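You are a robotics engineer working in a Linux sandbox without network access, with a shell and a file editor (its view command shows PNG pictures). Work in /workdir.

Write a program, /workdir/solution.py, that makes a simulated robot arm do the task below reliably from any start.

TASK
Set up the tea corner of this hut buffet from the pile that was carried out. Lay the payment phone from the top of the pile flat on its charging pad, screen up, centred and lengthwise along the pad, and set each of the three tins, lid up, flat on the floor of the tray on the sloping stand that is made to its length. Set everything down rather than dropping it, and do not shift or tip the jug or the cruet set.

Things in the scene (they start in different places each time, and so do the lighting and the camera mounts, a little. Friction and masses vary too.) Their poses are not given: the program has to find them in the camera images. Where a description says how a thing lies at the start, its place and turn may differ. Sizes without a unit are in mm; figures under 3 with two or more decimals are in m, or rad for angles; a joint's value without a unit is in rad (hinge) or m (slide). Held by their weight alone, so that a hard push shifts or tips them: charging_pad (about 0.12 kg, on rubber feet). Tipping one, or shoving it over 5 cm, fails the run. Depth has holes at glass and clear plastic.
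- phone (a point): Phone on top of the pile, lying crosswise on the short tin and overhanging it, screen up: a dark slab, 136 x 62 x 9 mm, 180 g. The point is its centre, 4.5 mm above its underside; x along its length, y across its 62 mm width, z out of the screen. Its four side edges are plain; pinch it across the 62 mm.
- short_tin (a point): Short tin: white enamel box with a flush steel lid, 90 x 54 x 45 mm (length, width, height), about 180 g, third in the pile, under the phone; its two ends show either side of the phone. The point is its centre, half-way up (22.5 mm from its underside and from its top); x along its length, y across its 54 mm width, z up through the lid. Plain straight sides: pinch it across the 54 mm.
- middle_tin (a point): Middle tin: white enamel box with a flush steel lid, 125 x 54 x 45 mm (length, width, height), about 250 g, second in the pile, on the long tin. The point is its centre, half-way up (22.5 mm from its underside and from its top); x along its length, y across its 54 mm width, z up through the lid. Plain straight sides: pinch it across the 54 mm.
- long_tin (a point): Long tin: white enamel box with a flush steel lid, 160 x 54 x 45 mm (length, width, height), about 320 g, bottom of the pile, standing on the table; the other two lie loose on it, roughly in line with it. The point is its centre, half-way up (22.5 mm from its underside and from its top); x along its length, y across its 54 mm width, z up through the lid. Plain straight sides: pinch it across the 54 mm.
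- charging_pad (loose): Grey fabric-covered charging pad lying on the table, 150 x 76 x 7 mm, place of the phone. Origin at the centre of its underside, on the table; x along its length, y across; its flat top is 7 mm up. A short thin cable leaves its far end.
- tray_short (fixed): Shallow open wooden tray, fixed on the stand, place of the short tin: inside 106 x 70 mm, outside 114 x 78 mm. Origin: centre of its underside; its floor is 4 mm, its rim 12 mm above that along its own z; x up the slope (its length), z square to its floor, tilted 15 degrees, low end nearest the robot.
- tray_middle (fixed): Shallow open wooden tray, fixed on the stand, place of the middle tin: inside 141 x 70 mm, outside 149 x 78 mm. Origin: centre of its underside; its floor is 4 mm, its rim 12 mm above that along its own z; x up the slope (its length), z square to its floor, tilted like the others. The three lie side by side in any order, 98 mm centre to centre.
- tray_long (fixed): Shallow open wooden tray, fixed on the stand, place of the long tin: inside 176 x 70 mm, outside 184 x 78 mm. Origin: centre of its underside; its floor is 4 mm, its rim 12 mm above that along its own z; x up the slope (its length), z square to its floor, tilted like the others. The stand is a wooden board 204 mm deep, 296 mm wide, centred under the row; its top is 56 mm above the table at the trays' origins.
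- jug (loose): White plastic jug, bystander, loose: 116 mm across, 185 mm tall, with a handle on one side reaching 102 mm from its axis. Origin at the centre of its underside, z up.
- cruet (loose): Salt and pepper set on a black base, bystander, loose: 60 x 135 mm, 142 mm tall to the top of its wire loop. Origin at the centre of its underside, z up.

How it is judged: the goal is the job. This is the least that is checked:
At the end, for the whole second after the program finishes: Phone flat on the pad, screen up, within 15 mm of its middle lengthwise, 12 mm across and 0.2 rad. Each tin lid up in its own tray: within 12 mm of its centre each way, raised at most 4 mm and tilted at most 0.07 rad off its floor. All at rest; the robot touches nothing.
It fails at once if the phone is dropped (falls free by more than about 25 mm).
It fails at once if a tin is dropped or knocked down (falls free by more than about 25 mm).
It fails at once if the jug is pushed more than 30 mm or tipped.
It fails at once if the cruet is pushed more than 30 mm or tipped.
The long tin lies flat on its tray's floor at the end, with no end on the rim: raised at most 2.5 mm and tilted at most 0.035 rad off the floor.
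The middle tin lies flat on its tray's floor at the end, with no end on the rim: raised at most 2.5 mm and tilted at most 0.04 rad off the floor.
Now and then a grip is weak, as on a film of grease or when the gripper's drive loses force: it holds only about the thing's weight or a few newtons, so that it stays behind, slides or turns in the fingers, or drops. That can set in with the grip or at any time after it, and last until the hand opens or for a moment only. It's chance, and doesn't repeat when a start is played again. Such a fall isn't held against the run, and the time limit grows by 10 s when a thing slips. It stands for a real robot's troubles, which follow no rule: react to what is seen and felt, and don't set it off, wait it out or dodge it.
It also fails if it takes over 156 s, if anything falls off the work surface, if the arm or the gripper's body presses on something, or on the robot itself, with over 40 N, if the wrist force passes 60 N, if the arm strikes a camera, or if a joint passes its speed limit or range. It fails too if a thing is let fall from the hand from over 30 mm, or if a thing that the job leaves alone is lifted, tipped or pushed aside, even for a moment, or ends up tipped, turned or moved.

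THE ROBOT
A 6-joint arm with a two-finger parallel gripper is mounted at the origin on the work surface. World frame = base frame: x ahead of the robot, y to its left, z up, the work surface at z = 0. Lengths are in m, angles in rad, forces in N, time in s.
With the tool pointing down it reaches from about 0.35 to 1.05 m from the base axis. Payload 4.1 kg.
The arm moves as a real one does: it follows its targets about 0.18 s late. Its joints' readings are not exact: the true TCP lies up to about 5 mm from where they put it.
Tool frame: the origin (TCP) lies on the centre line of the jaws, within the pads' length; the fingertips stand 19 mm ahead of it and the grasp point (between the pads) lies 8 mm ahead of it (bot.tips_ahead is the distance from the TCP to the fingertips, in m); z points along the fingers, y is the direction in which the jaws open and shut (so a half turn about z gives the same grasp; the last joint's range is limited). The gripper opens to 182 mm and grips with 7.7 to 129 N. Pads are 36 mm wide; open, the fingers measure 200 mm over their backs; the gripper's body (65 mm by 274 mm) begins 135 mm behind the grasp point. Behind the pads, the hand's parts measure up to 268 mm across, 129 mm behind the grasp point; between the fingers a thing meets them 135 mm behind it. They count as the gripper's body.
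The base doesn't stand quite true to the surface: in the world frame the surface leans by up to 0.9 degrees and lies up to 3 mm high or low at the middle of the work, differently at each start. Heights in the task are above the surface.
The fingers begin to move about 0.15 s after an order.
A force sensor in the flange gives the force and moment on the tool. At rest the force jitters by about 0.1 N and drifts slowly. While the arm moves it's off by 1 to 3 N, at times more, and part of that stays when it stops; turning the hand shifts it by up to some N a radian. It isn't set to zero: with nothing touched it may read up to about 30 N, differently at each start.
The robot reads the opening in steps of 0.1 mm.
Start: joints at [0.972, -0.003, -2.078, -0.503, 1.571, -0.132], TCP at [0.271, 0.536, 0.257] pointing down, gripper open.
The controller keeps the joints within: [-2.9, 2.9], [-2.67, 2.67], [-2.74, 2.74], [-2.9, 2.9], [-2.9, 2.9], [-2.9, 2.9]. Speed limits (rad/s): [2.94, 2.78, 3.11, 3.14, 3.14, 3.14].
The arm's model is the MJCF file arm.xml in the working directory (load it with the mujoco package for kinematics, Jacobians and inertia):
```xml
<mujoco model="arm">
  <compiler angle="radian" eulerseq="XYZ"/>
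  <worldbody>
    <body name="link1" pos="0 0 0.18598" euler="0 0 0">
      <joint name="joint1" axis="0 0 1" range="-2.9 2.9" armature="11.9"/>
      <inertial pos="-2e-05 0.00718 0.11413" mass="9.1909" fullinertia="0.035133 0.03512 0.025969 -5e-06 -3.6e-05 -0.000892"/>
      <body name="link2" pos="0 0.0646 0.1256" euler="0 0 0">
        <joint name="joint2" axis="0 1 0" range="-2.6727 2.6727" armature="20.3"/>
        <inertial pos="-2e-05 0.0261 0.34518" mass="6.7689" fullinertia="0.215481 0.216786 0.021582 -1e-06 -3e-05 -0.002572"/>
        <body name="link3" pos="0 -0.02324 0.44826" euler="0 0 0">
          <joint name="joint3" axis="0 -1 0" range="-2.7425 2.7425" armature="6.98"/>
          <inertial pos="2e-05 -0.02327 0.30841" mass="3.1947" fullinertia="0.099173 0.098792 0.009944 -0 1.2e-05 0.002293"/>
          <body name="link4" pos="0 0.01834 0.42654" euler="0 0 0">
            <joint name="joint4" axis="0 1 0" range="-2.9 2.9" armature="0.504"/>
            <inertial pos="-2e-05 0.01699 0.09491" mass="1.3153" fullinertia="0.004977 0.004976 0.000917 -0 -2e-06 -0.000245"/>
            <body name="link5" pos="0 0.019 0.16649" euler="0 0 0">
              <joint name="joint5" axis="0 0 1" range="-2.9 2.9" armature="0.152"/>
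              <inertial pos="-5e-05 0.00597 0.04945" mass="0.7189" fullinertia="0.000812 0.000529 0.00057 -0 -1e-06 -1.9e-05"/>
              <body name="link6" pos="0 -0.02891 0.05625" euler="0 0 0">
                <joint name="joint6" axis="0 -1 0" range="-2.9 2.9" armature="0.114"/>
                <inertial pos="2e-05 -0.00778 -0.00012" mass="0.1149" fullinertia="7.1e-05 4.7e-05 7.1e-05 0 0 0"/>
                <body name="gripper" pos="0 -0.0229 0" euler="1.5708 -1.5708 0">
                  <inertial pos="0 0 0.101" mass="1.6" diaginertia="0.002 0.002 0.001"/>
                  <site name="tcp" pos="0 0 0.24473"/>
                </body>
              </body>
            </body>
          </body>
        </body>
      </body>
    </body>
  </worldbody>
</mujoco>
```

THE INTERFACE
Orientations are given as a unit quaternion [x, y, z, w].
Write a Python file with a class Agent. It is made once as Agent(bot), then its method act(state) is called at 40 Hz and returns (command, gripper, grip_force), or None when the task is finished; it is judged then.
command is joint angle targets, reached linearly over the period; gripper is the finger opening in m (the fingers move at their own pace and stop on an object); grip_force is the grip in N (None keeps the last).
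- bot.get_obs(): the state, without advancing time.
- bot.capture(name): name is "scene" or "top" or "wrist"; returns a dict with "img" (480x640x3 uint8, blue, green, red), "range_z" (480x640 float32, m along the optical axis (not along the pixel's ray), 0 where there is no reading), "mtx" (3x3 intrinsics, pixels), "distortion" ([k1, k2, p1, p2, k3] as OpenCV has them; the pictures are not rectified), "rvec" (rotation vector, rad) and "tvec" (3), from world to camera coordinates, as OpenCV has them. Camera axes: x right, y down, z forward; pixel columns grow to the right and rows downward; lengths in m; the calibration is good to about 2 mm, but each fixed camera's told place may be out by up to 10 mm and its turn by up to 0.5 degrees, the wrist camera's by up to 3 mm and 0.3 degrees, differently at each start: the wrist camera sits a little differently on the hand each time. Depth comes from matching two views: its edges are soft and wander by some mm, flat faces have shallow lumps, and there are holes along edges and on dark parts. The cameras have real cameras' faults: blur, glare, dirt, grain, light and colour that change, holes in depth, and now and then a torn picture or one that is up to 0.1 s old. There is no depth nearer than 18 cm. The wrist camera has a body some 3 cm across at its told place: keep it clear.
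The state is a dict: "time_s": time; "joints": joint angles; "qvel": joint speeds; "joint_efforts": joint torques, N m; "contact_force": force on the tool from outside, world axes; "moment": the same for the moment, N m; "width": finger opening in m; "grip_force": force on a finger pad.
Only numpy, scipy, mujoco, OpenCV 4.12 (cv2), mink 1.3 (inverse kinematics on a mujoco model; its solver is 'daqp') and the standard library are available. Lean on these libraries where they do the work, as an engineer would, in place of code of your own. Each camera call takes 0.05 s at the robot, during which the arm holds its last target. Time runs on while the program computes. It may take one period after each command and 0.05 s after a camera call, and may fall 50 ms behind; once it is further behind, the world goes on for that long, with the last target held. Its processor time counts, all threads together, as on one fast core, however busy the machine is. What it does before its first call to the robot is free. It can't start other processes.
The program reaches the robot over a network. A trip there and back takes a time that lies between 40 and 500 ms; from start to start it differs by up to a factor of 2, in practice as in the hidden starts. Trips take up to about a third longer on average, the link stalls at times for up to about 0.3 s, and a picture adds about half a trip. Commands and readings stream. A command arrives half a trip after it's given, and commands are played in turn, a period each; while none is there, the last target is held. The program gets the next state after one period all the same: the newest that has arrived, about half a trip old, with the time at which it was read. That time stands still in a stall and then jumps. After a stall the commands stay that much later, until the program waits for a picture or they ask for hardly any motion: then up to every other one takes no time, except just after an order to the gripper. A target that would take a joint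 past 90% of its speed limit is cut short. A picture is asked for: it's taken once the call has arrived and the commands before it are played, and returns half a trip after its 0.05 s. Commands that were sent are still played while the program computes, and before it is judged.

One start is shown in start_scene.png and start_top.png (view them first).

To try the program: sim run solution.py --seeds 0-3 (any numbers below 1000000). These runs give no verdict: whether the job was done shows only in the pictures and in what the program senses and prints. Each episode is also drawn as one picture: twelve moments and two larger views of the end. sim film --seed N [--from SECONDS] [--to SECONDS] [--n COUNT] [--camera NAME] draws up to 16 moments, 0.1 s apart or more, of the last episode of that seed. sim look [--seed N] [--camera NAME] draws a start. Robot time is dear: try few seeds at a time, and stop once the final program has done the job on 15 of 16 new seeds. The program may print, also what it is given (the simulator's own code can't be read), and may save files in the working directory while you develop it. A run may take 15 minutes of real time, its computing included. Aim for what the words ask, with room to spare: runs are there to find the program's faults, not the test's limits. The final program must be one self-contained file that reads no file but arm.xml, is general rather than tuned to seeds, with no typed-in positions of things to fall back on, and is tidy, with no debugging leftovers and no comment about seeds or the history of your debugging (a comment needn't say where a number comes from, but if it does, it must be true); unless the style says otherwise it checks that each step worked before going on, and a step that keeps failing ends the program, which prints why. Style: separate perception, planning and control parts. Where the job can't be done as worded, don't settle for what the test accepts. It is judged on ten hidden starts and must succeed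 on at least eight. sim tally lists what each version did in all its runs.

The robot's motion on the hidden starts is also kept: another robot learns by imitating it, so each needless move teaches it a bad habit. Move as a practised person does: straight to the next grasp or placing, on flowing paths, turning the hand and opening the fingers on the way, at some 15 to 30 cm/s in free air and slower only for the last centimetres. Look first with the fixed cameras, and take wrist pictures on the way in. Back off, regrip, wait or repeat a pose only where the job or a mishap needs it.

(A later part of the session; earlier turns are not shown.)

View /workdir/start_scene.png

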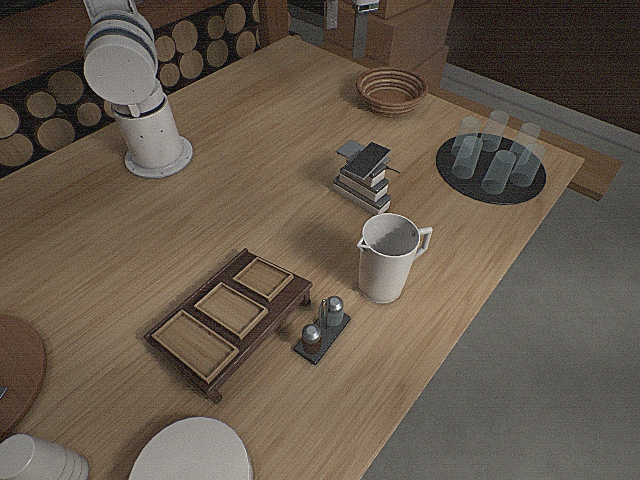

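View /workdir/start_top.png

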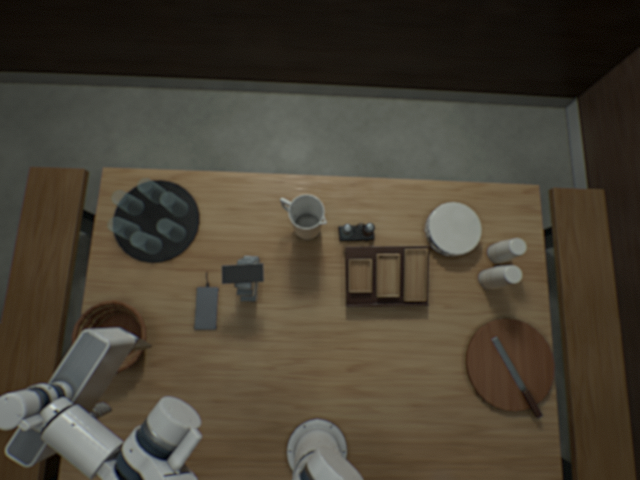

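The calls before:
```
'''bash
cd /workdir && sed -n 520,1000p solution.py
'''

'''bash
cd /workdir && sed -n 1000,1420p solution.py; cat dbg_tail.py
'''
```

```text
    top = view.colours(face, grid)[np.abs(view.relief(face, grid)) < 0.012]
    wood = view.colours(below, around)[np.abs(view.relief(below, around)) < 0.006]
    if len(top) < 0.3 * grid.x.size or len(wood) < 50:
        return None
    return np.median(top.mean(axis=1)) / np.percentile(wood.mean(axis=1), 70)


def streakiness(view, tin):
    """How much more a tin's upper face varies across its length than along it."""
    grid = Grid(tin.size[0] / 2 - 0.008, tin.size[1] / 2 - 0.008, 0.0007)
    face = tin.pose @ shift(z=tin.size[2] / 2)
    light = view.colours(face, grid).mean(axis=2)
    seen = cv2.erode((np.abs(view.relief(face, grid)) < 0.004).astype(np.uint8), np.ones((21, 21))) > 0
    if seen.sum() < 500:
        return None
    detail = light - grid.blur(light, 0.002)
    across, along = (np.abs(cv2.blur(detail, window)[seen]).mean() for window in ((21, 1), (1, 21)))
    return across / (along + 1e-3)


def lies_on_lid(wrist, side, tin, table):
    """Tells enamel base from steel lid: seen aslant the steel is dark, and from close by it is brushed."""
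    light, streaks = lightness(side, tin, table), streakiness(wrist, tin)
    clues = ([] if light is None else [np.log(light) / 0.25]) + \
            ([] if streaks is None else [np.log(1.35 / streaks) / 0.3])
    return sum(np.clip(clues, -1.5, 1.5)) > 0


def lid_side(view, pose, size):
    """On a tin's side the seam under the lid is a dark line: returns its side (+-y) and darkness."""
    grid = Grid(size[0] / 2 - 0.006, size[1] / 2 - 0.004, 0.001)
    profile = np.median(view.colours(pose @ shift(z=size[2] / 2), grid).mean(axis=2), axis=1)
    return np.sign(grid.y[profile.argmin(), 0]), 1 - profile.min() / (profile.max() + 1)


def surroundings(view, thing, table):
    """Points on whatever stands close to a thing, as the wrist camera sees it now."""
    points = view.cloud(4)
    distance = box_distance(transform(inverse(thing.pose), points), thing.size)
    height = transform(inverse(table), points)[:, 2]
    points = points[(distance > 0.01) & (distance < 0.08) & (height > 0.005) & (height < JUG_HEIGHT)]
    return points[cKDTree(points).query(points, k=6)[0][:, -1] < 0.008]


def stray_faces(view, scene, thing):
    """Pose, length and width of the flat tops of whatever the scene does not explain."""
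    points = view.cloud(3)
    local = transform(inverse(scene.table), points)
    points = points[(local[:, 2] > 0.005) & (local[:, 2] < JUG_HEIGHT)
                    & (np.abs(local[:, :2]) < np.add(WORK_HALF, 0.1)).all(axis=1)]
    for pose, size in scene.boxes(skip=thing):
        points = points[box_distance(transform(inverse(pose), points), size) > 0.005]
    points = points[cKDTree(scene.clutter).query(points, distance_upper_bound=0.012)[0] > 0.012]
    if not len(points):
        return
    cells = ((points[:, :2] - points[:, :2].min(axis=0)) / 0.008).astype(int)
    mask = np.zeros(cells.max(axis=0) + 1, np.uint8)
    mask[tuple(cells.T)] = 1
    mask = cv2.morphologyEx(mask, cv2.MORPH_OPEN, np.ones((2, 2)))
    _, labels, stats, _ = cv2.connectedComponentsWithStats(mask)
    for label in 1 + np.argsort(-stats[1:, cv2.CC_STAT_AREA])[:5]:
        blob = points[labels[tuple(cells.T)] == label]
        for _ in range(2):  # the second plane of a blob may be a thing that touches another
            if len(blob) < 30:
                break
            centre = shift(*np.median(blob, axis=0))
            fit = fit_plane(blob - centre[:3, 3], 0.003, max_slope=1.2)
            if fit is None:
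                break
            face = centre @ fit[0]
            flat = transform(inverse(face), blob[fit[1]])[:, :2].astype(np.float32)
            middle, sides, degrees = cv2.minAreaRect(flat)
            yaw = np.radians(degrees) + np.pi / 2 * (sides[0] < sides[1])
            if min(sides) > 0.025:
                yield face @ shift(*middle) @ turn(yaw), max(sides), min(sides)
            blob = blob[~fit[1]]


def find_stray(view, scene, thing):
    """Size as it lies, pose and lid direction of a thing that has gone astray; None if not seen."""
    length, width, height = SIZES[thing.name]
    lies = [(length, width, height)]
    if not thing.is_phone:
        lies += [(length, height, width), (width, height, length)]
    options = []
    for (face, long_side, _), size in itertools.product(stray_faces(view, scene, thing), lies):
        if not 0.45 * size[0] < long_side < size[0] + 0.025:
            continue
        found = fit_box(view, face @ shift(z=-size[2] / 2), size, reach=0.04, swing=0.45)
        if found is None or (inverse(scene.table) @ found[0])[2, 3] < size[2] / 2 - 0.012:
            continue
        pose, score = found
        if size == lies[0]:
            options.append((score, size, pose, pose[:3, 2]))
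        else:
            side, darkness = lid_side(view, pose, size)
            options.append((score + (0.1 if darkness > 0.45 else -0.2), size, pose, pose[:3, 1] * side))
    best = max(options, key=lambda option: option[0], default=None)
    return best[1:] if best and best[0] > 0.5 else None


# ======================================================================================
# Planning
# ======================================================================================

PERIOD = 0.025
SPEED, ACCELERATION = 0.28, 0.8
TURN_RADIUS = 0.17   # a turn of the hand counts as travel on this radius
MARGIN = 0.02        # wanted between hand or load and anything else
PAD_HALF_WIDTH, MAX_OPENING = 0.018, 0.182
LEAST_ROOM = 0.003   # beside the open fingers
JAW_GAP = 0.011      # between each open finger and the thing
EASY_FOLD = 2.62     # of the elbow at grasps and placings, which leaves room to come and go


class Kinematics:
    def __init__(self, tips_ahead):
        model = mujoco.MjModel.from_xml_path("arm.xml")
        self.configuration = mink.Configuration(model)
        self.task = mink.FrameTask("tcp", "site", position_cost=1.0, orientation_cost=0.5)
        self.limits = [mink.ConfigurationLimit(model)]
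        self.tcp_to_hand = shift(z=tips_ahead) @ turn(roll=np.pi)

    def forward(self, joints):
        self.configuration.update(np.asarray(joints, float))
        return self.configuration.get_transform_frame_to_world("tcp", "site").as_matrix() @ self.tcp_to_hand

    def gravity(self, joints):
        model, data = self.configuration.model, self.configuration.data
        self.configuration.update(np.asarray(joints, float))
        mujoco.mj_comVel(model, data)
        torque = np.zeros(model.nv)
        mujoco.mj_rne(model, data, 0, torque)
        return torque

    def solve(self, pose, joints, steps=2):
        """Joint angles for a pose, starting from nearby ones; None if it is out of reach."""
        self.configuration.update(joints)
        self.task.set_target(mink.SE3.from_matrix(pose @ inverse(self.tcp_to_hand)))
        for _ in range(steps):
            velocity = mink.solve_ik(self.configuration, [self.task], 1.0, "daqp", 1e-6, limits=self.limits)
            self.configuration.integrate_inplace(velocity, 1.0)
        missed = np.linalg.norm(self.task.compute_error(self.configuration)) > 0.01
        return None if missed else self.configuration.q.copy()

    def reaches(self, poses, fold=2.7):
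        """Whether the arm takes all the poses with its elbow folded at most so far and its wrist high."""
        for pose in poses:
            azimuth, yaw = np.arctan2(pose[1, 3], pose[0, 3]), angles(pose)[0]
            joints = self.solve(pose, np.array([azimuth, 0, -2.1, -0.5, 1.57, azimuth - yaw]), steps=5)
            if (joints is None or joints[2] < -fold or abs(joints[5]) > 2.8 or abs(yaw) > 2.9
                    or self.configuration.data.body("link4").xpos[2] < 0.19):
                return False
        return True


@dataclass
class Hand:
    """The shape of the hand, and of its load, for clearance checks."""
    opening: float
    load: tuple = None  # pose in the hand and size

    def boxes(self):
        finger = (2 * PAD_HALF_WIDTH, 0.012, 0.14)
        boxes = [(shift(0, side * (self.opening + finger[1]) / 2, 0.07), finger) for side in (-1, 1)]
        boxes.append((shift(z=0.21), (0.065, 0.274, 0.14)))              # body
        boxes.append((shift(z=0.32), (0.12, 0.12, 0.14)))                # wrist
        boxes.append((shift(0.066, -0.015, 0.244), (0.04, 0.04, 0.04)))  # camera
        return boxes + ([self.load] if self.load else [])

    def clearance(self, poses, obstacles):
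        """The distance to the nearest obstacle point at each pose, capped a little above the margin."""
        cap, nearest = 2 * MARGIN, []
        boxes = self.boxes()
        for pose in poses:
            least = cap
            for offset, size in boxes:
                box = pose @ offset
                extent = np.abs(box[:3, :3]) @ size / 2 + cap
                close = obstacles[obstacles[:, 2] > box[2, 3] - extent[2]] - box[:3, 3]
                close = close[(np.abs(close[:, 0]) < extent[0]) & (np.abs(close[:, 1]) < extent[1])]
                if len(close):
                    least = min(least, box_distance(close @ box[:3, :3], size).min())
            nearest.append(least)
        return np.array(nearest)


# A path is an array of rows (x, y, z, yaw, pitch, roll) of the hand.

def as_row(pose):
    return np.r_[pose[:3, 3], angles(pose)]


def as_poses(path):
    poses = np.tile(np.eye(4), (len(path), 1, 1))
    poses[:, :3, 3] = path[:, :3]
    poses[:, :3, :3] = Rotation.from_euler("ZYX", path[:, 3:]).as_matrix()
    return poses


def line(start, end):
    return np.linspace(as_row(start), as_row(end), 60)


def curve(start, guides, end):
    """A Bezier curve between two poses, along which the hand turns smoothly."""
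    points = np.array([start[:3, 3], *guides, end[:3, 3]])
    xyz = BPoly(points[:, None], [0, 1])(np.linspace(0, 1, 150))
    share = np.r_[0, np.cumsum(np.linalg.norm(np.diff(xyz, axis=0), axis=1) + 1e-9)]
    share = share[:, None] / share[-1]
    return np.c_[xyz, angles(start) + (angles(end) - angles(start)) * share ** 2 * (3 - 2 * share)]


def descent(start, target, up, straight):
    """Lines up over a target, then goes the last stretch straight down along `up`."""
    entry = shift(*up * straight) @ target
    height = max((start - entry)[:3, 3] @ up, 0)
    guides = [entry[:3, 3] + up * height * share for share in (0.7, 0.35)]
    return np.vstack([curve(start, guides, entry), line(entry, target)])


def opening_for(width):
    return min(width + 2 * JAW_GAP, MAX_OPENING)


def grip_depth(thing):
    """How far below its top the fingertips reach: all the phone's way, but clear of a tray's rim."""
    return thing.size[2] if thing.is_phone else 0.027


def pinch(thing, lean=0.0, across=0.0, along=0.0):
    """The hand's pose on a thing: turned by `across` from its length, moved `along`, leaning."""
    tips = thing.size[2] / 2 - grip_depth(thing) + PAD_HALF_WIDTH * abs(np.sin(lean))
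    return turn(across) @ shift(along, 0, tips) @ turn(pitch=lean)


def reach_down(thing, grasp):
    """How far below a thing's top the lowest corner of the fingertips comes."""
    return thing.size[2] / 2 - grasp[2, 3] + PAD_HALF_WIDTH * abs(grasp[2, 0])


def room(thing, pose, grasp, opening, obstacles):
    """The open hand's clearance at a grasp on a thing at a pose, leaving out what it lies on."""
    floor = thing.size[2] / 2 - min(reach_down(thing, grasp) + 0.004, thing.size[2] - 0.004)
    higher = obstacles[transform(inverse(pose), obstacles)[:, 2] > floor]
    return Hand(opening).clearance([pose @ grasp], higher)[0]


def above_table(pose, opening, table):
    """A hand pose, raised along its fingers if a corner of them would touch the table."""
    corners = np.array(list(itertools.product((-PAD_HALF_WIDTH, PAD_HALF_WIDTH),
                                              (-opening / 2 - 0.009, opening / 2 + 0.009), [0])))
    return pose @ shift(z=max(0.0, 0.0015 - transform(inverse(table) @ pose, corners)[:, 2].min()))


def first_good(options, good):
    """The first of (merit, item) options with good merit, else the best; its item."""
    tried = []
    for merit, item in options:
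        tried.append((merit, item))
        if merit >= good:
            break
    return max(tried, key=lambda option: option[0])[1]


@dataclass
class Rearrangement:
    grasp: np.ndarray
    width: float    # of the thing between the fingers
    opening: float
    rest: np.ndarray


class Planner:
    """Chooses grasps, viewpoints and routes that are within reach and clear of obstacle points."""

    def __init__(self, kinematics):
        self.reaches = kinematics.reaches

    def route(self, start, lift, goal, hand, obstacles):
        """Rises straight by the vector `lift`, then takes the first of ever wider arcs that is clear."""
        clear = shift(*lift) @ start
        a, b = clear[:3, 3], goal[:3, 3]
        if np.any(lift):
            a = a + lift / np.linalg.norm(lift) * min(0.045, 0.25 * np.linalg.norm(b - a))
        inward = -np.r_[(a + b)[:2], 0] / np.linalg.norm((a + b)[:2])
        at_start, at_goal = hand.clearance([clear, goal], obstacles)

        def arc(rise, bulge):
            detour = inward * bulge + UP * rise
            path = curve(clear, [a, a + 0.15 * (b - a) + detour, a + 0.7 * (b - a) + detour], goal)
            poses = as_poses(path[6::7])
            wanted = np.minimum(at_start + 0.2 * np.linalg.norm((poses - clear)[:, :3, 3], axis=1),
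                                at_goal + 0.2 * np.linalg.norm((poses - goal)[:, :3, 3], axis=1))
            spare = (hand.clearance(poses, obstacles) - np.minimum(wanted - 0.002, MARGIN)).min()
            return spare - (not self.reaches(poses[2::3], fold=2.73)), path

        arcs = ((0, 0), (0.04, 0), (0, 0.07), (0, -0.06), (0.08, 0), (0.05, 0.08), (0.13, 0),
                (0.03, 0.16), (0.1, -0.1), (0.2, 0), (0.15, 0.14), (0.3, 0))
        return np.vstack([line(start, clear), first_good(itertools.starmap(arc, arcs), 0)])

    def viewpoint(self, target, up, height, back, hand, obstacles):
        """A pose above and a little behind a target, from which the way down is clear."""
        ahead = np.cross(target[:3, 1], up)

        def option(rise, share):
            pose = shift(*(up * (height + rise) - ahead * back * share)) @ target
            way = as_poses(descent(pose, target, up, 0.04)[:150:25])
            return hand.clearance(way, obstacles).min() - (not self.reaches([pose])), pose

        places = ((0, 1), (0.025, 1), (0, 0.5), (0.05, 0.7), (0, 0), (0.08, 0.5), (0.11, 0))
        wanted = min(MARGIN, hand.clearance([shift(*up * 0.04) @ target], obstacles)[0] - 0.002)
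        return first_good(itertools.starmap(option, places), wanted)

    def front_first(self, thing, hand_pose, goal):
        """A thing's pose with that one of its alike ends in front which needs the least turning."""
        def cost(pose):
            yaw = angles(pose)[0]
            return (abs(yaw - angles(hand_pose)[0]) + 1.2 * abs(yaw - angles(goal)[0])
                    + 10 * (abs(yaw) > 2.3))
        return min((thing.pose, thing.pose @ turn(np.pi)), key=cost)

    def grasp(self, thing, goal, obstacles):
        """The hand's pose on a thing: square over its centre, or leaning if reach or room needs it.

        None if the thing cannot be taken to its goal as it lies.
        """
        opening, wanted = opening_for(thing.size[1]), 0.009 if thing.is_phone else 0.016

        def option(lean):
            grasp = pinch(thing, lean)
            here, there = (room(thing, pose, grasp, opening, obstacles) for pose in (thing.pose, goal))
            poses = [thing.pose @ grasp, goal @ grasp]
            easy = self.reaches(poses, EASY_FOLD)
            if here < LEAST_ROOM or not (easy or self.reaches(poses)):
                return -1, None
            return min(here, there, wanted) - (0 if easy else 0.005), grasp

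        leans = (0, 0.1, -0.1) if thing.is_phone else (0, 0.13, -0.13, 0.26, -0.26, 0.4, -0.4)
        return first_good(map(option, leans), wanted) if thing.upright else None

    def hold_within_reach(self, held, planned, goal):
        """The hold to set a thing down by: as seen, unless it has turned too far to be matched."""
        seen, meant = angles(held)[1], angles(planned)[1]
        for pitch in np.linspace(seen, meant, 5):
            hold = shift(*held[:3, 3]) @ turn(pitch=pitch)
            if abs(pitch) < 0.7 and self.reaches([goal @ inverse(hold)]):
                break
        return hold

    def free_spots(self, thing, table, obstacles):
        """Poses on bare table within easy reach, x pointing away from the base, the nearest first."""
        occupied = cKDTree(obstacles[:, :2])
        spots = []
        for radius, azimuth in itertools.product((0.44, 0.5, 0.56), np.arange(-0.7, 0.71, 0.1)):
            x, y = radius * np.cos(azimuth), radius * np.sin(azimuth)
            if occupied.query([x, y])[0] > max(thing.size) / 2 + 0.03:
                spots.append(table @ shift(*(np.array([x, y]) - table[:2, 3])) @ turn(azimuth))
        return sorted(spots, key=lambda spot: np.linalg.norm((spot - thing.pose)[:2, 3]))

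    def rearrangement(self, thing, table, obstacles):
        """The next move by way of the bare table for a thing that lies badly.

        A fallen tin gets a quarter roll, gripped by its ends with the hand leaning over the lid at
        first and over the other side at last. Whatever lacks room is carried to a free spot.
        """
        spots = self.free_spots(thing, table, obstacles)[:10]

        def fits(pose, grasp, opening, least):
            return (room(thing, pose, grasp, opening, obstacles) > least
                    and self.reaches([pose @ grasp, shift(z=0.07) @ pose @ grasp]))

        def rolls():
            side = thing.lid @ thing.pose[:3, 1]
            signs = [] if thing.upright else [np.sign(side)] if abs(side) > 0.5 else [1, -1]
            for lean, sign, facing in itertools.product(np.radians([45, 35, 55, 25, 65]), signs, (1, -1)):
                grasp = turn(roll=-sign * lean) @ turn(facing * np.pi / 2) @ shift(z=-0.002)
                lie = shift(z=thing.size[1] / 2) @ turn(roll=sign * np.pi / 2)
                yield grasp, thing.size[0], JAW_GAP, lie, (0, np.pi, np.pi / 2, -np.pi / 2)

        def carries():
            for gap, along, quarter, lean in itertools.product(
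                    (JAW_GAP, 0.005), (0, 0.02, -0.02, 0.04, -0.04), (0, 1, -1, 2),
                    (0,) if thing.is_phone else (0, 0.35, -0.35)):
                width, length = thing.size[1 - quarter % 2], thing.size[quarter % 2]
                if abs(along) < length / 2:
                    grasp = pinch(thing, lean, quarter * np.pi / 2, along)
                    yield grasp, width, gap, shift(z=thing.size[2] / 2), (0, np.pi)

        for grasp, width, gap, lie, yaws in itertools.chain(rolls(), carries()):
            opening = min(width + 2 * gap, MAX_OPENING)
            if not fits(thing.pose, grasp, opening, LEAST_ROOM):
                continue
            for spot, yaw in itertools.product(spots, yaws):
                rest = spot @ turn(yaw) @ lie
                turning = abs(angles(rest @ grasp)[0] - angles(thing.pose @ grasp)[0])
                if (turning < 1.7 and self.reaches([rest @ grasp, shift(z=0.07) @ rest @ grasp])
                        and Hand(opening_for(width)).clearance([rest @ grasp], obstacles)[0] > 0.012):
                    return Rearrangement(grasp, width, opening, rest)
        raise Failure(f"there is no room to take the {thing.name} as it lies")


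def schedule(path):
    """One pose per period along a path, from rest to rest."""
    scale = np.r_[1, 1, 1, [TURN_RADIUS] * 3]
    along = np.r_[0, np.cumsum(np.linalg.norm(np.diff(path * scale, axis=0), axis=1) + 1e-9)]
    count = max(int(along[-1] / 0.001), 4)
    s = np.linspace(0, along[-1], count)
    rows = np.column_stack([np.interp(s, along, column) for column in path.T])
    bend = np.gradient(np.gradient(uniform_filter1d(rows[:, :3], 9, axis=0, mode="nearest"), s, axis=0),
                       s, axis=0)
    bend[:6] = bend[-6:] = 0
    limit = np.minimum(SPEED ** 2, ACCELERATION / (np.linalg.norm(bend, axis=1) + 1e-6))
    limit = np.minimum(limit, (0.015 + 6 * (s[-1] - s)) ** 2)  # gently over the last centimetres
    limit[[0, -1]] = 0
    gain = 2 * ACCELERATION * s
    limit = np.minimum.accumulate(limit - gain) + gain
    limit = np.minimum.accumulate((limit + 0.6 * gain)[::-1])[::-1] - 0.6 * gain
    speed = np.sqrt(np.maximum(limit, 0))
    times = np.r_[0, np.cumsum(2 * np.diff(s) / (speed[1:] + speed[:-1] + 1e-9))]
    ticks = np.arange(-2, times[-1] / PERIOD + 4) * PERIOD
    progress = uniform_filter1d(np.interp(ticks, times, s), 7, mode="nearest")
    return as_poses(np.column_stack([np.interp(progress, s, column) for column in rows.T]))


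# ======================================================================================
# Control
# ======================================================================================

GRIP_FORCE = 17.0
SQUEEZE = 0.005  # the fingers aim only this far inside a thing, so they stay apart if it slips out
CREEP_SPEED, CREEP_LEAD = 0.007, 0.002
TOUCH_FORCE, BUMP_FORCE = 3.0, 16.0
LEAVING_FORCE = 45.0  # joint friction keeps up the last contact's force into the next move
SETTLE_TICKS = 6  # about the arm's lag


class Lost(Mishap):
    """A thing is not where it was thought to be."""


class Slipped(Lost):
    """The held thing has left the fingers."""


class FrictionFeedforward:
    """Leads each joint's target by the error that its dry friction would cause.

    The servos' integrators work only near standstill and keep their torque while the arm moves,
    so that torque is read off at rest and allowed for. The figures are estimates from this arm's
    joint torques and tracking errors; those of the fifth joint are a guess.
    """
    FRICTION = np.array([30.0, 23.0, 18.7, 5.8, 1.5, 1.2])        # N m
    STIFFNESS = np.array([10000, 10000, 3700, 1800, 600, 450.0])  # N m / rad
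    LAG_TICKS = 11

    def __init__(self, joints):
        self.last, self.sent = joints, deque([joints], maxlen=self.LAG_TICKS)
        self.stored, self.lead, self.still = np.zeros(6), np.zeros(6), self.LAG_TICKS

    def apply(self, joints, measured, servo_torque, in_contact):
        speed, self.last = (joints - self.last) / PERIOD, joints
        if self.still >= self.LAG_TICKS:
            stored = servo_torque - self.STIFFNESS * (self.sent[0] - measured)
            self.stored = np.clip(stored, -1.2 * self.FRICTION, 1.2 * self.FRICTION)
        if np.abs(speed).max() > 0.03 and not in_contact:
            lead = (self.FRICTION * np.tanh(speed / 0.01) - self.stored) / self.STIFFNESS
            self.lead, self.still = self.lead + 0.5 * (lead - self.lead), 0
        else:  # hand over to the integrators
            self.lead, self.still = 0.8 * self.lead, self.still + 1
        self.sent.append(joints + self.lead)
        return self.sent[-1]


class Arm:
    """Motions as generators of commands, one per period."""

    def __init__(self, bot, kinematics):
        self.bot, self.kinematics = bot, kinematics
        self.forces = deque(maxlen=20)
        self.state = self.joints = self.target = self.opening = self.feedforward = None
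```

```text
        self.state = self.joints = self.target = self.opening = self.feedforward = None
        self.free_force = None  # what the force sensor reads with nothing touched
        self.held_width = None
        self.last_felt = None   # the hand's pose when it last had a thing between or under its fingers

    def sense(self, state):
        self.state = state
        self.forces.append(np.asarray(state["contact_force"], float))
        if self.joints is None:
            self.joints, self.opening = np.array(state["joints"], float), state["width"]
            self.target, self.free_force = self.pose, self.forces[-1].copy()
            self.feedforward = FrictionFeedforward(self.joints)

    @property
    def pose(self):
        return self.kinematics.forward(self.state["joints"])

    def command(self, pose=None, in_contact=False):
        if pose is not None:
            joints = self.kinematics.solve(pose, self.joints)
            if joints is None:
                raise Failure("a pose is out of the arm's reach")
            self.joints, self.target = joints, pose
        measured = self.state["joints"]
        servo_torque = self.state["joint_efforts"] - self.kinematics.gravity(measured)
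        joints = self.feedforward.apply(self.joints, measured, servo_torque, in_contact)
        return joints, self.opening, GRIP_FORCE

    def wait(self, ticks):
        for _ in range(ticks):
            yield self.command()

    def capture(self, camera):
        view = View(self.bot.capture(camera))
        self.state = self.bot.get_obs()
        return view

    def lost_hold(self):
        if self.held_width is None:
            return False
        if self.state["width"] < self.held_width - 0.75 * SQUEEZE:
            return True
        self.last_felt = self.pose
        return False

    def follow(self, path, opening=None):
        """Plays a path through free air; brakes if the load is lost and backs off from a bump.

        The fingers go to `opening` once the hand is clear of where it started.
        """
        poses = schedule(path)
        for index, pose in enumerate(poses):
            if opening and index == min(20, len(poses) - 1):
                self.opening = opening
            yield self.command(pose)
            if self.lost_hold():
                yield from self.brake(poses[index:])
                raise Slipped("it slipped from the fingers")
            force = (self.forces[-1] + self.forces[-2]) / 2
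            self.free_force += np.clip(0.03 * (force - self.free_force), -0.15, 0.15)
            if np.linalg.norm(force - self.free_force) > (LEAVING_FORCE if index < 22 else BUMP_FORCE):
                back = np.array([as_row(p) for p in poses[max(index - 24, 0):index + 1][::-1]])
                yield from (self.command(p) for p in schedule(np.vstack([back, back[-1]])))
                raise Mishap("the hand bumped into something")

    def brake(self, poses):
        rows = np.array([as_row(pose) for pose in poses[:8]])
        for progress in np.cumsum(np.linspace(0.9, 0.1, 9)):
            row = [np.interp(progress, range(len(rows)), column) for column in rows.T]
            yield self.command(as_poses(np.array([row]))[0])

    def lower(self, target, up, straight, short=None):
        """Comes down on a target pose along `up`, and yields to a surface if one is felt.

        With `short`, contact is expected at the target: the hand slows to a creep that far
        above it and feels its way on. Returns the height of contact over the target, or None.
        """
        end = shift(*up * (short or 0)) @ target
        poses = schedule(descent(self.target, end, up, straight))
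        untouched = deque([np.median(self.forces, axis=0) @ up], maxlen=12)
        aim = short or 0
        for index in range(len(poses) + 120):
            height = (self.pose - target)[:3, 3] @ up
            if index >= len(poses):
                if height < (-0.0045 if short else 0.0012):
                    break
                if short:  # never far ahead of the arm, which would build up force
                    aim = np.clip(height - CREEP_LEAD, aim - CREEP_SPEED * PERIOD, aim)
            yield self.command(poses[index] if index < len(poses) else shift(*up * aim) @ target)
            if self.lost_hold():
                yield from self.ease_off(self.pose, ticks=5)
                raise Slipped("it slipped from the fingers")
            push = min(self.forces[-1] @ up, self.forces[-2] @ up)
            if push - np.median(untouched) > (TOUCH_FORCE if height < 0.005 else 2.5 * TOUCH_FORCE):
                height = (self.pose - target)[:3, 3] @ up
                yield from self.ease_off(shift(*up * (height + 0.001)) @ target)
                return height
            if height > 0.004:
                untouched.append(push)
        return None

    def ease_off(self, pose, ticks=2):
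        """Takes back the target's lead over a hand that must go no further."""
        for step in as_poses(np.linspace(as_row(self.target), as_row(pose), ticks + 1)[1:]):
            yield self.command(step, in_contact=True)

    def grip(self, width):
        """Closes the fingers and checks that they stop on a thing of this width."""
        self.opening, self.last_felt, widths = width - SQUEEZE, self.target, deque(maxlen=3)
        for _ in range(60):
            yield self.command()
            widths.append(self.state["width"])
            stopped = len(widths) == 3 and np.ptp(widths) < 0.0005
            if stopped and abs(widths[-1] - width) < 0.003:
                self.held_width = width
                return
            if widths[-1] < width - 0.75 * SQUEEZE:
                break
        raise Lost(f"the fingers closed to {1000 * widths[-1]:.0f} mm")

    def release(self, opening):
        loose = min(opening - 0.003, (self.held_width or 1.0) + 0.004)
        self.held_width, self.opening = None, opening
        for _ in range(60):
            yield self.command()
            if self.state["width"] > loose:
                return
        raise Failure("the fingers do not open")


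# ======================================================================================
# Task
# ======================================================================================

ATTEMPTS = 6


class Task:
    def __init__(self, arm, planner):
        self.arm, self.planner = arm, planner
        self.scene = None
        self.registered = False  # whether the scene has been tied to the wrist camera yet
        self.height_error = None  # of the wrist camera against the fingertips, once felt
        self.screen_lightness, self.face_down = None, False
        self.exit = np.zeros(3)  # the straight rise that frees the fingers or their load

    def run(self):
        try:
            yield from self.look_around()
            while waiting := [thing for thing in self.scene.things if not thing.placed]:
                yield from self.put_away(waiting[0])
            yield from self.withdraw()
            if self.face_down:
                raise Failure("all is in place, but the phone seems to lie screen down after its fall")
            print("Done: the phone is on its pad and the tins are in their trays.")
        except (Failure, Mishap) as failure:
            print(f"Giving up: {failure}.")

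    def look_around(self):
        for _ in range(ATTEMPTS):
            try:
                self.scene = survey(self.arm.capture("scene"), self.arm.capture("top"))
                return
            except Mishap as mishap:
                reason = mishap
                yield from self.arm.wait(4)
        raise Failure(reason)

    def put_away(self, thing):
        """Brings one thing to its place, starting afresh after a mishap."""
        lost, grasp = False, None
        for _ in range(ATTEMPTS):
            try:
                if lost:
                    yield from self.search(thing)
                if self.arm.held_width is None:
                    yield from self.make_graspable(thing)
                    grasp = yield from self.pick(thing)
                if grasp is not None:
                    yield from self.place(thing, grasp)
                thing.placed, self.scene.nearby = True, np.empty((0, 3))
                return
            except Mishap as mishap:
                print(f"{thing.name}: {mishap}")
                reason, lost = mishap, isinstance(mishap, Lost)
                if lost:
                    yield from self.arm.release(opening_for(max(self.arm.state["width"], thing.size[1])))
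                if isinstance(mishap, Slipped) and thing.upright:  # no search if it just stayed behind
                    lost = np.linalg.norm((self.arm.last_felt - thing.pose)[:2, 3]) > 0.03
        raise Failure(f"{thing.name}: {reason}")

    def travel(self, goal, hand, obstacles):
        path = self.planner.route(self.arm.target, self.exit, goal, hand, obstacles)
        self.exit = UP * 0.03  # should the move be cut short
        yield from self.arm.follow(path, None if hand.load else hand.opening)
        self.exit = np.zeros(3)
        yield from self.arm.wait(SETTLE_TICKS)

    def observe(self, measure):
        """Takes wrist pictures until one gives a measurement; None if none does."""
        for _ in range(3):
            view = self.arm.capture("wrist")
            if self.arm.lost_hold():
                raise Slipped("it slipped from the fingers")
            result = measure(view)
            if result is not None:
                return result
            yield from self.arm.wait(2)
        return None

    def pick(self, thing):
        """Grips a thing and returns the hand's pose on it; None if it already lies in its place."""
        scene, planner = self.scene, self.planner
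        hand, obstacles = Hand(opening_for(thing.size[1])), scene.obstacles(skip=thing)
        grasp = planner.grasp(thing, scene.goal(thing), obstacles)
        above = planner.viewpoint(thing.pose @ grasp, thing.pose[:3, 2], grip_depth(thing) + 0.065, 0.025,
                                  hand, obstacles)
        yield from self.travel(above, hand, scene.obstacles())
        if (yield from self.observe(lambda view: self.locate(view, thing))) is None:
            self.arm.last_felt = thing.pose
            raise Lost("it is not where it was expected")
        if scene.misplacement(thing) is None:
            return None
        grasp = planner.grasp(thing, scene.goal(thing), scene.obstacles(skip=thing))
        if grasp is None:
            raise Mishap("there is no room for the hand")
        yield from self.take(thing, grasp, thing.size[1])
        return grasp

    def take(self, thing, grasp, width):
        """Comes down on a thing from above it and grips it."""
        up, depth, target = thing.pose[:3, 2], reach_down(thing, grasp), thing.pose @ grasp
        self.exit = up * (depth + 0.008)
        if thing.is_phone and self.height_error is None:  # so thin that the tips feel for the lid under it
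            height = yield from self.arm.lower(target, up, depth + 0.008, short=0.004)
            if height is not None and height > 0.006:
                raise Mishap("a finger came down on it")
            self.height_error = height or 0.0
        else:
            target = shift(*up * 0.0015 * thing.is_phone) @ target
            target = shift(*up * self.height_error) @ above_table(target, self.arm.opening, self.scene.table)
            height = yield from self.arm.lower(target, up, depth + 0.008)
            if height is not None and height > depth / 2:
                raise Mishap("a finger came down on something")
        yield from self.arm.grip(width)

    def locate(self, view, thing):
        """Measures a thing that lies free. The first time, ties the whole scene to the wrist camera."""
        scene = self.scene
        pose = find_box(view, thing.pose, thing.size, swing=0.45)
        if pose is not None and not self.registered:
            table = find_table(view, scene.table)
            scene.move(table @ inverse(scene.table))
            scene.move(table @ shift(*(inverse(table) @ (pose - thing.pose))[:2, 3]) @ inverse(table))
            self.registered = True
            pose = find_box(view, thing.pose, thing.size, swing=0.45)
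        if pose is None:
            return None
        if not thing.sighted:
            for lower in scene.things[scene.things.index(thing) + 1:]:  # roughly in line with it
                if np.linalg.norm((lower.pose - thing.pose)[:2, 3]) < 0.02:
                    lower.pose = pose @ inverse(thing.pose) @ lower.pose
        thing.pose, thing.sighted = pose, True
        if thing.is_phone and (light := lightness(view, thing, scene.table)):  # its back is lighter
            self.screen_lightness = self.screen_lightness or light
            self.face_down = light > 1.3 * self.screen_lightness
        return pose

    def place(self, thing, grasp):
        """Carries a held thing to its place, sets it down and checks how it lies."""
        arm, scene, planner = self.arm, self.scene, self.planner
        planned, obstacles = inverse(grasp), scene.obstacles(skip=thing)
        hand = Hand(thing.size[1], (planned, thing.size))
        goal = scene.goal(thing)
        height, back = (0.085, 0.05) if thing.is_phone else (0.065, 0.02)
        yield from self.travel(planner.viewpoint(goal @ grasp, goal[:3, 2], height, back, hand, obstacles),
                               hand, obstacles)

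        held = yield from self.observe(lambda view: self.sight_goal(view, thing, planned))
        if held is None:
            print(f"{thing.name}: no clear picture, setting it down by feel")
        goal = scene.goal(thing)
        held = planner.hold_within_reach(planned if held is None else held, planned, goal)
        yield from self.set_down(thing, goal, held, thing.size[1], goal[:3, 2], doubt=0.006)

        for _ in range(2):  # a second picture, in case the first caught it settling
            pose = yield from self.observe(
                lambda view: find_box(view, goal, thing.size, reach=0.02, swing=0.15, level_below=0.0))
            if pose is None:
                raise Lost("it is not seen in its place")
            thing.pose = pose
            fault = scene.misplacement(thing)
            if fault is None:
                return
            yield from arm.wait(2)
        raise Mishap(fault)

    def set_down(self, thing, rest, held, width, up, doubt):
        """Lowers a held thing until it is felt to rest, at most `doubt` early, and lets go."""
        self.exit = up * (grip_depth(thing) + 0.008)
        height = yield from self.arm.lower(rest @ inverse(held), up, 0.022, short=0.002)
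        if height is not None and height > doubt:
            raise Mishap(f"it met something {1000 * height:.0f} mm above its place")
        thing.pose = rest
        # Fingertips that touch the pad would drag it if they opened wide.
        yield from self.arm.release(width + 0.007 if thing.is_phone else opening_for(width))

    def sight_goal(self, view, thing, held):
        """Measures the place of a held thing, and returns how the thing lies in the hand."""
        scene, hand = self.scene, self.arm.pose
        if thing.is_phone:
            pad = find_box(view, scene.pad, PAD, reach=0.025, swing=0.2, gate=0.004, level_below=1.0,
                           step=0.0035)
            if pad is None:
                return None
            scene.pad = pad
        else:
            stand = find_stand(view, scene.stand, scene.order)
            if stand is not None:
                scene.stand = stand
            elif not any(tin.placed for tin in scene.things[1:]):
                return None
        pose = find_box(view, hand @ held, thing.size, swing=0.0, gate=0.035)
        if pose is None:
            return None
        local = inverse(hand) @ pose
        return shift(*local[:3, 3]) @ turn(pitch=angles(local)[1])  # the pads rule out yaw and roll

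    def search(self, thing):
        """Finds a lost thing from above where it was last felt, helped by the scene camera."""
        arm, scene = self.arm, self.scene
        spot, yaw = arm.last_felt[:2, 3], angles(arm.target)[0]
        scene.nearby = np.empty((0, 3))
        if self.exit @ UP < 0.02:
            self.exit = UP * 0.02
        for step in ((-0.12, 0), (0.12, 0.15), (0, -0.3), (0.12, 0.15), (0, 0)):
            centre = spot - 0.05 * np.array([np.cos(yaw), np.sin(yaw)])
            centre *= np.clip(np.linalg.norm(centre), 0.32, 0.85) / np.linalg.norm(centre)
            yield from self.travel(shift(*centre, 0.25) @ turn(yaw), Hand(opening_for(thing.size[1])),
                                   scene.obstacles(skip=thing))
            wrist, side = arm.capture("wrist"), arm.capture("scene")
            side.pose = scene.side_camera
            if found := find_stray(wrist, scene, thing):
                thing.size, thing.pose, thing.lid = found
                if thing.upright and not thing.is_phone and lies_on_lid(wrist, side, thing, scene.table):
                    thing.lid = -thing.lid
                scene.nearby = surroundings(wrist, thing, scene.table)
                self.doubt_neighbours(wrist, thing)
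                return
            found = find_stray(side, scene, thing)
            spot = found[1][:2, 3] if found else spot + step
            yaw = np.arctan2(spot[1], spot[0])
        raise Failure(f"the {thing.name} is not to be found")

    def doubt_neighbours(self, view, fallen):
        """Marks for a second look what a falling thing may have knocked out of place."""
        ends_of_fall = fallen.pose, self.arm.last_felt
        for thing in self.scene.things:
            near = min(np.linalg.norm((thing.pose - end)[:2, 3]) for end in ends_of_fall)
            if thing.placed and near < 0.16:
                pose = find_box(view, thing.pose, thing.size)
                if pose is not None:
                    thing.pose = pose
                thing.placed = pose is not None and self.scene.misplacement(thing) is None

    def make_graspable(self, thing):
        """Rights a fallen tin, and moves what lies too tight or too close in for the usual grasp."""
        scene, planner = self.scene, self.planner
        for _ in range(5):
            obstacles = scene.obstacles(skip=thing)
            thing.pose = planner.front_first(thing, self.arm.target, scene.goal(thing))
            if planner.grasp(thing, scene.goal(thing), obstacles) is not None:
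                return
            print(f"{thing.name}: it {'lies out of easy reach' if thing.upright else 'is not lid up'}")
            move = planner.rearrangement(thing, scene.table, obstacles)
            above = thing.pose @ shift(z=reach_down(thing, move.grasp) + 0.04) @ move.grasp
            yield from self.travel(above, Hand(move.opening), scene.obstacles())
            yield from self.take(thing, move.grasp, move.width)
            held = inverse(move.grasp)
            try:
                yield from self.travel(shift(z=0.06) @ move.rest @ move.grasp,
                                       Hand(move.width, (held, thing.size)), obstacles)
                yield from self.set_down(thing, shift(z=0.001) @ move.rest, held, move.width, UP, doubt=0.02)
            except Lost:
                raise
            except Mishap as mishap:
                raise Failure(f"{thing.name}: {mishap}") from None
            self.exit = UP * 0.05
            yield from self.search(thing)
        raise Failure(f"the {thing.name} cannot be brought to lie well")

    def withdraw(self):
        yield from self.arm.follow(line(self.arm.target, shift(*self.exit + 0.04 * UP) @ self.arm.target))
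        yield from self.arm.wait(SETTLE_TICKS)


class Agent:
    def __init__(self, bot):
        kinematics = Kinematics(bot.tips_ahead)
        self.arm = Arm(bot, kinematics)
        self.task = Task(self.arm, Planner(kinematics))
        self.commands = self.task.run()

    def act(self, state):
        self.arm.sense(state)
        return next(self.commands, None)

import pickle,sys,time,os
np.set_printoptions(precision=4,suppress=True,linewidth=200)
LOG=dict(t=[],shots=[],fits=[]); AG=[None]
def now(): return round(AG[0].arm.state['time_s'],2)
_m=match; LAST=[None]
def match(*a):
    r=_m(*a); LAST[0]=LAST[0] or r; return r
def wrap(name):
    f=globals()[name]
    def g(view,guess,size,*a,**k):
        LAST[0]=None; r=f(view,guess,size,*a,**k)
        d=None if r is None else as_row(inverse(guess)@r)*[1e3,1e3,1e3,1,1,1]
        if VERB or r is None: print(now(),name,sys._getframe(1).f_code.co_name,size[0],None if d is None else np.r_[d[:3].round(1),d[3:].round(3)],LAST[0] and (round(float(LAST[0].score),2),round(float(LAST[0].agreement),2)))
        LOG['fits'].append((len(LOG['shots'])-1,name,guess,size,k,r,sys._getframe(1).f_code.co_name)); return r
    globals()[name]=g
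VERB=os.path.exists('VERB')
wrap('find_box'); wrap('find_stand')
_td=Arm.lower
def td(s,*a,**k):
    r=yield from _td(s,*a,**k)
    if VERB or (r is None)==(k.get('short') is not None): print(now(),'touch',r and round(r*1e3,1))
    return r
Arm.lower=td
_cg=Planner.grasp
def cg(s,t,*a):
    r=_cg(s,t,*a)
    if r is not None and tilt(r)>.01 and VERB: print(now(),'lean',t.name,round(angles(r)[1],2))
    return r
Planner.grasp=cg
_fs=find_stray
def find_stray(v,sc,t):
    r=_fs(v,sc,t)
    print(now(),'stray',len(LOG['shots'])-1,r and (r[0],as_row(r[1]),r[2].round(1),np.round(lid_side(v,r[1],r[0]),2)))
    if r: LOG['fits'].append((len(LOG['shots'])-1,'find_box',r[1],r[0],{},r[1],''))
    return r
_lt=lies_on_lid
def lies_on_lid(w,sd,t,tb):
    r=_lt(w,sd,t,tb); print('  lid',r,lightness(sd,t,tb),streakiness(w,t)); return r
_ra=Planner.rearrangement
def ra(s,*a):
    r=_ra(s,*a); print(now(),'rearrange',as_row(r.grasp),r.width,r.opening,r.rest[:3,3]); return r
Planner.rearrangement=ra
class B:
    def __init__(s,b): s.b=b; s.tips_ahead=b.tips_ahead; s.get_obs=b.get_obs
    def capture(s,n):
        c=s.b.capture(n); LOG['shots'].append((n,dict(c,range_z=(c['range_z']*2e4).clip(0,65535).astype('u2')),now())); return c
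_A=Agent
class Agent(_A):
    def __init__(s,b): super().__init__(B(b)); AG[0]=s; s.k=None
    def act(s,st):
        if s.k is None: s.k=int(abs(st["contact_force"][0])*1e4); print('key',s.k)
        try: c=super().act(st)
        except Exception:
            import traceback; print(traceback.format_exc()); c=None
        LOG['t'].append((st,c,s.arm.target))
        if c is None:
            LOG['scene']=s.task.scene and {k:(v if k!='things' else [vars(t) for t in v]) for k,v in vars(s.task.scene).items()}
            LOG['shots']=LOG['shots'][:36]; pickle.dump(LOG,open(f'data/r_{s.k}.pkl','wb'))
        return c
```

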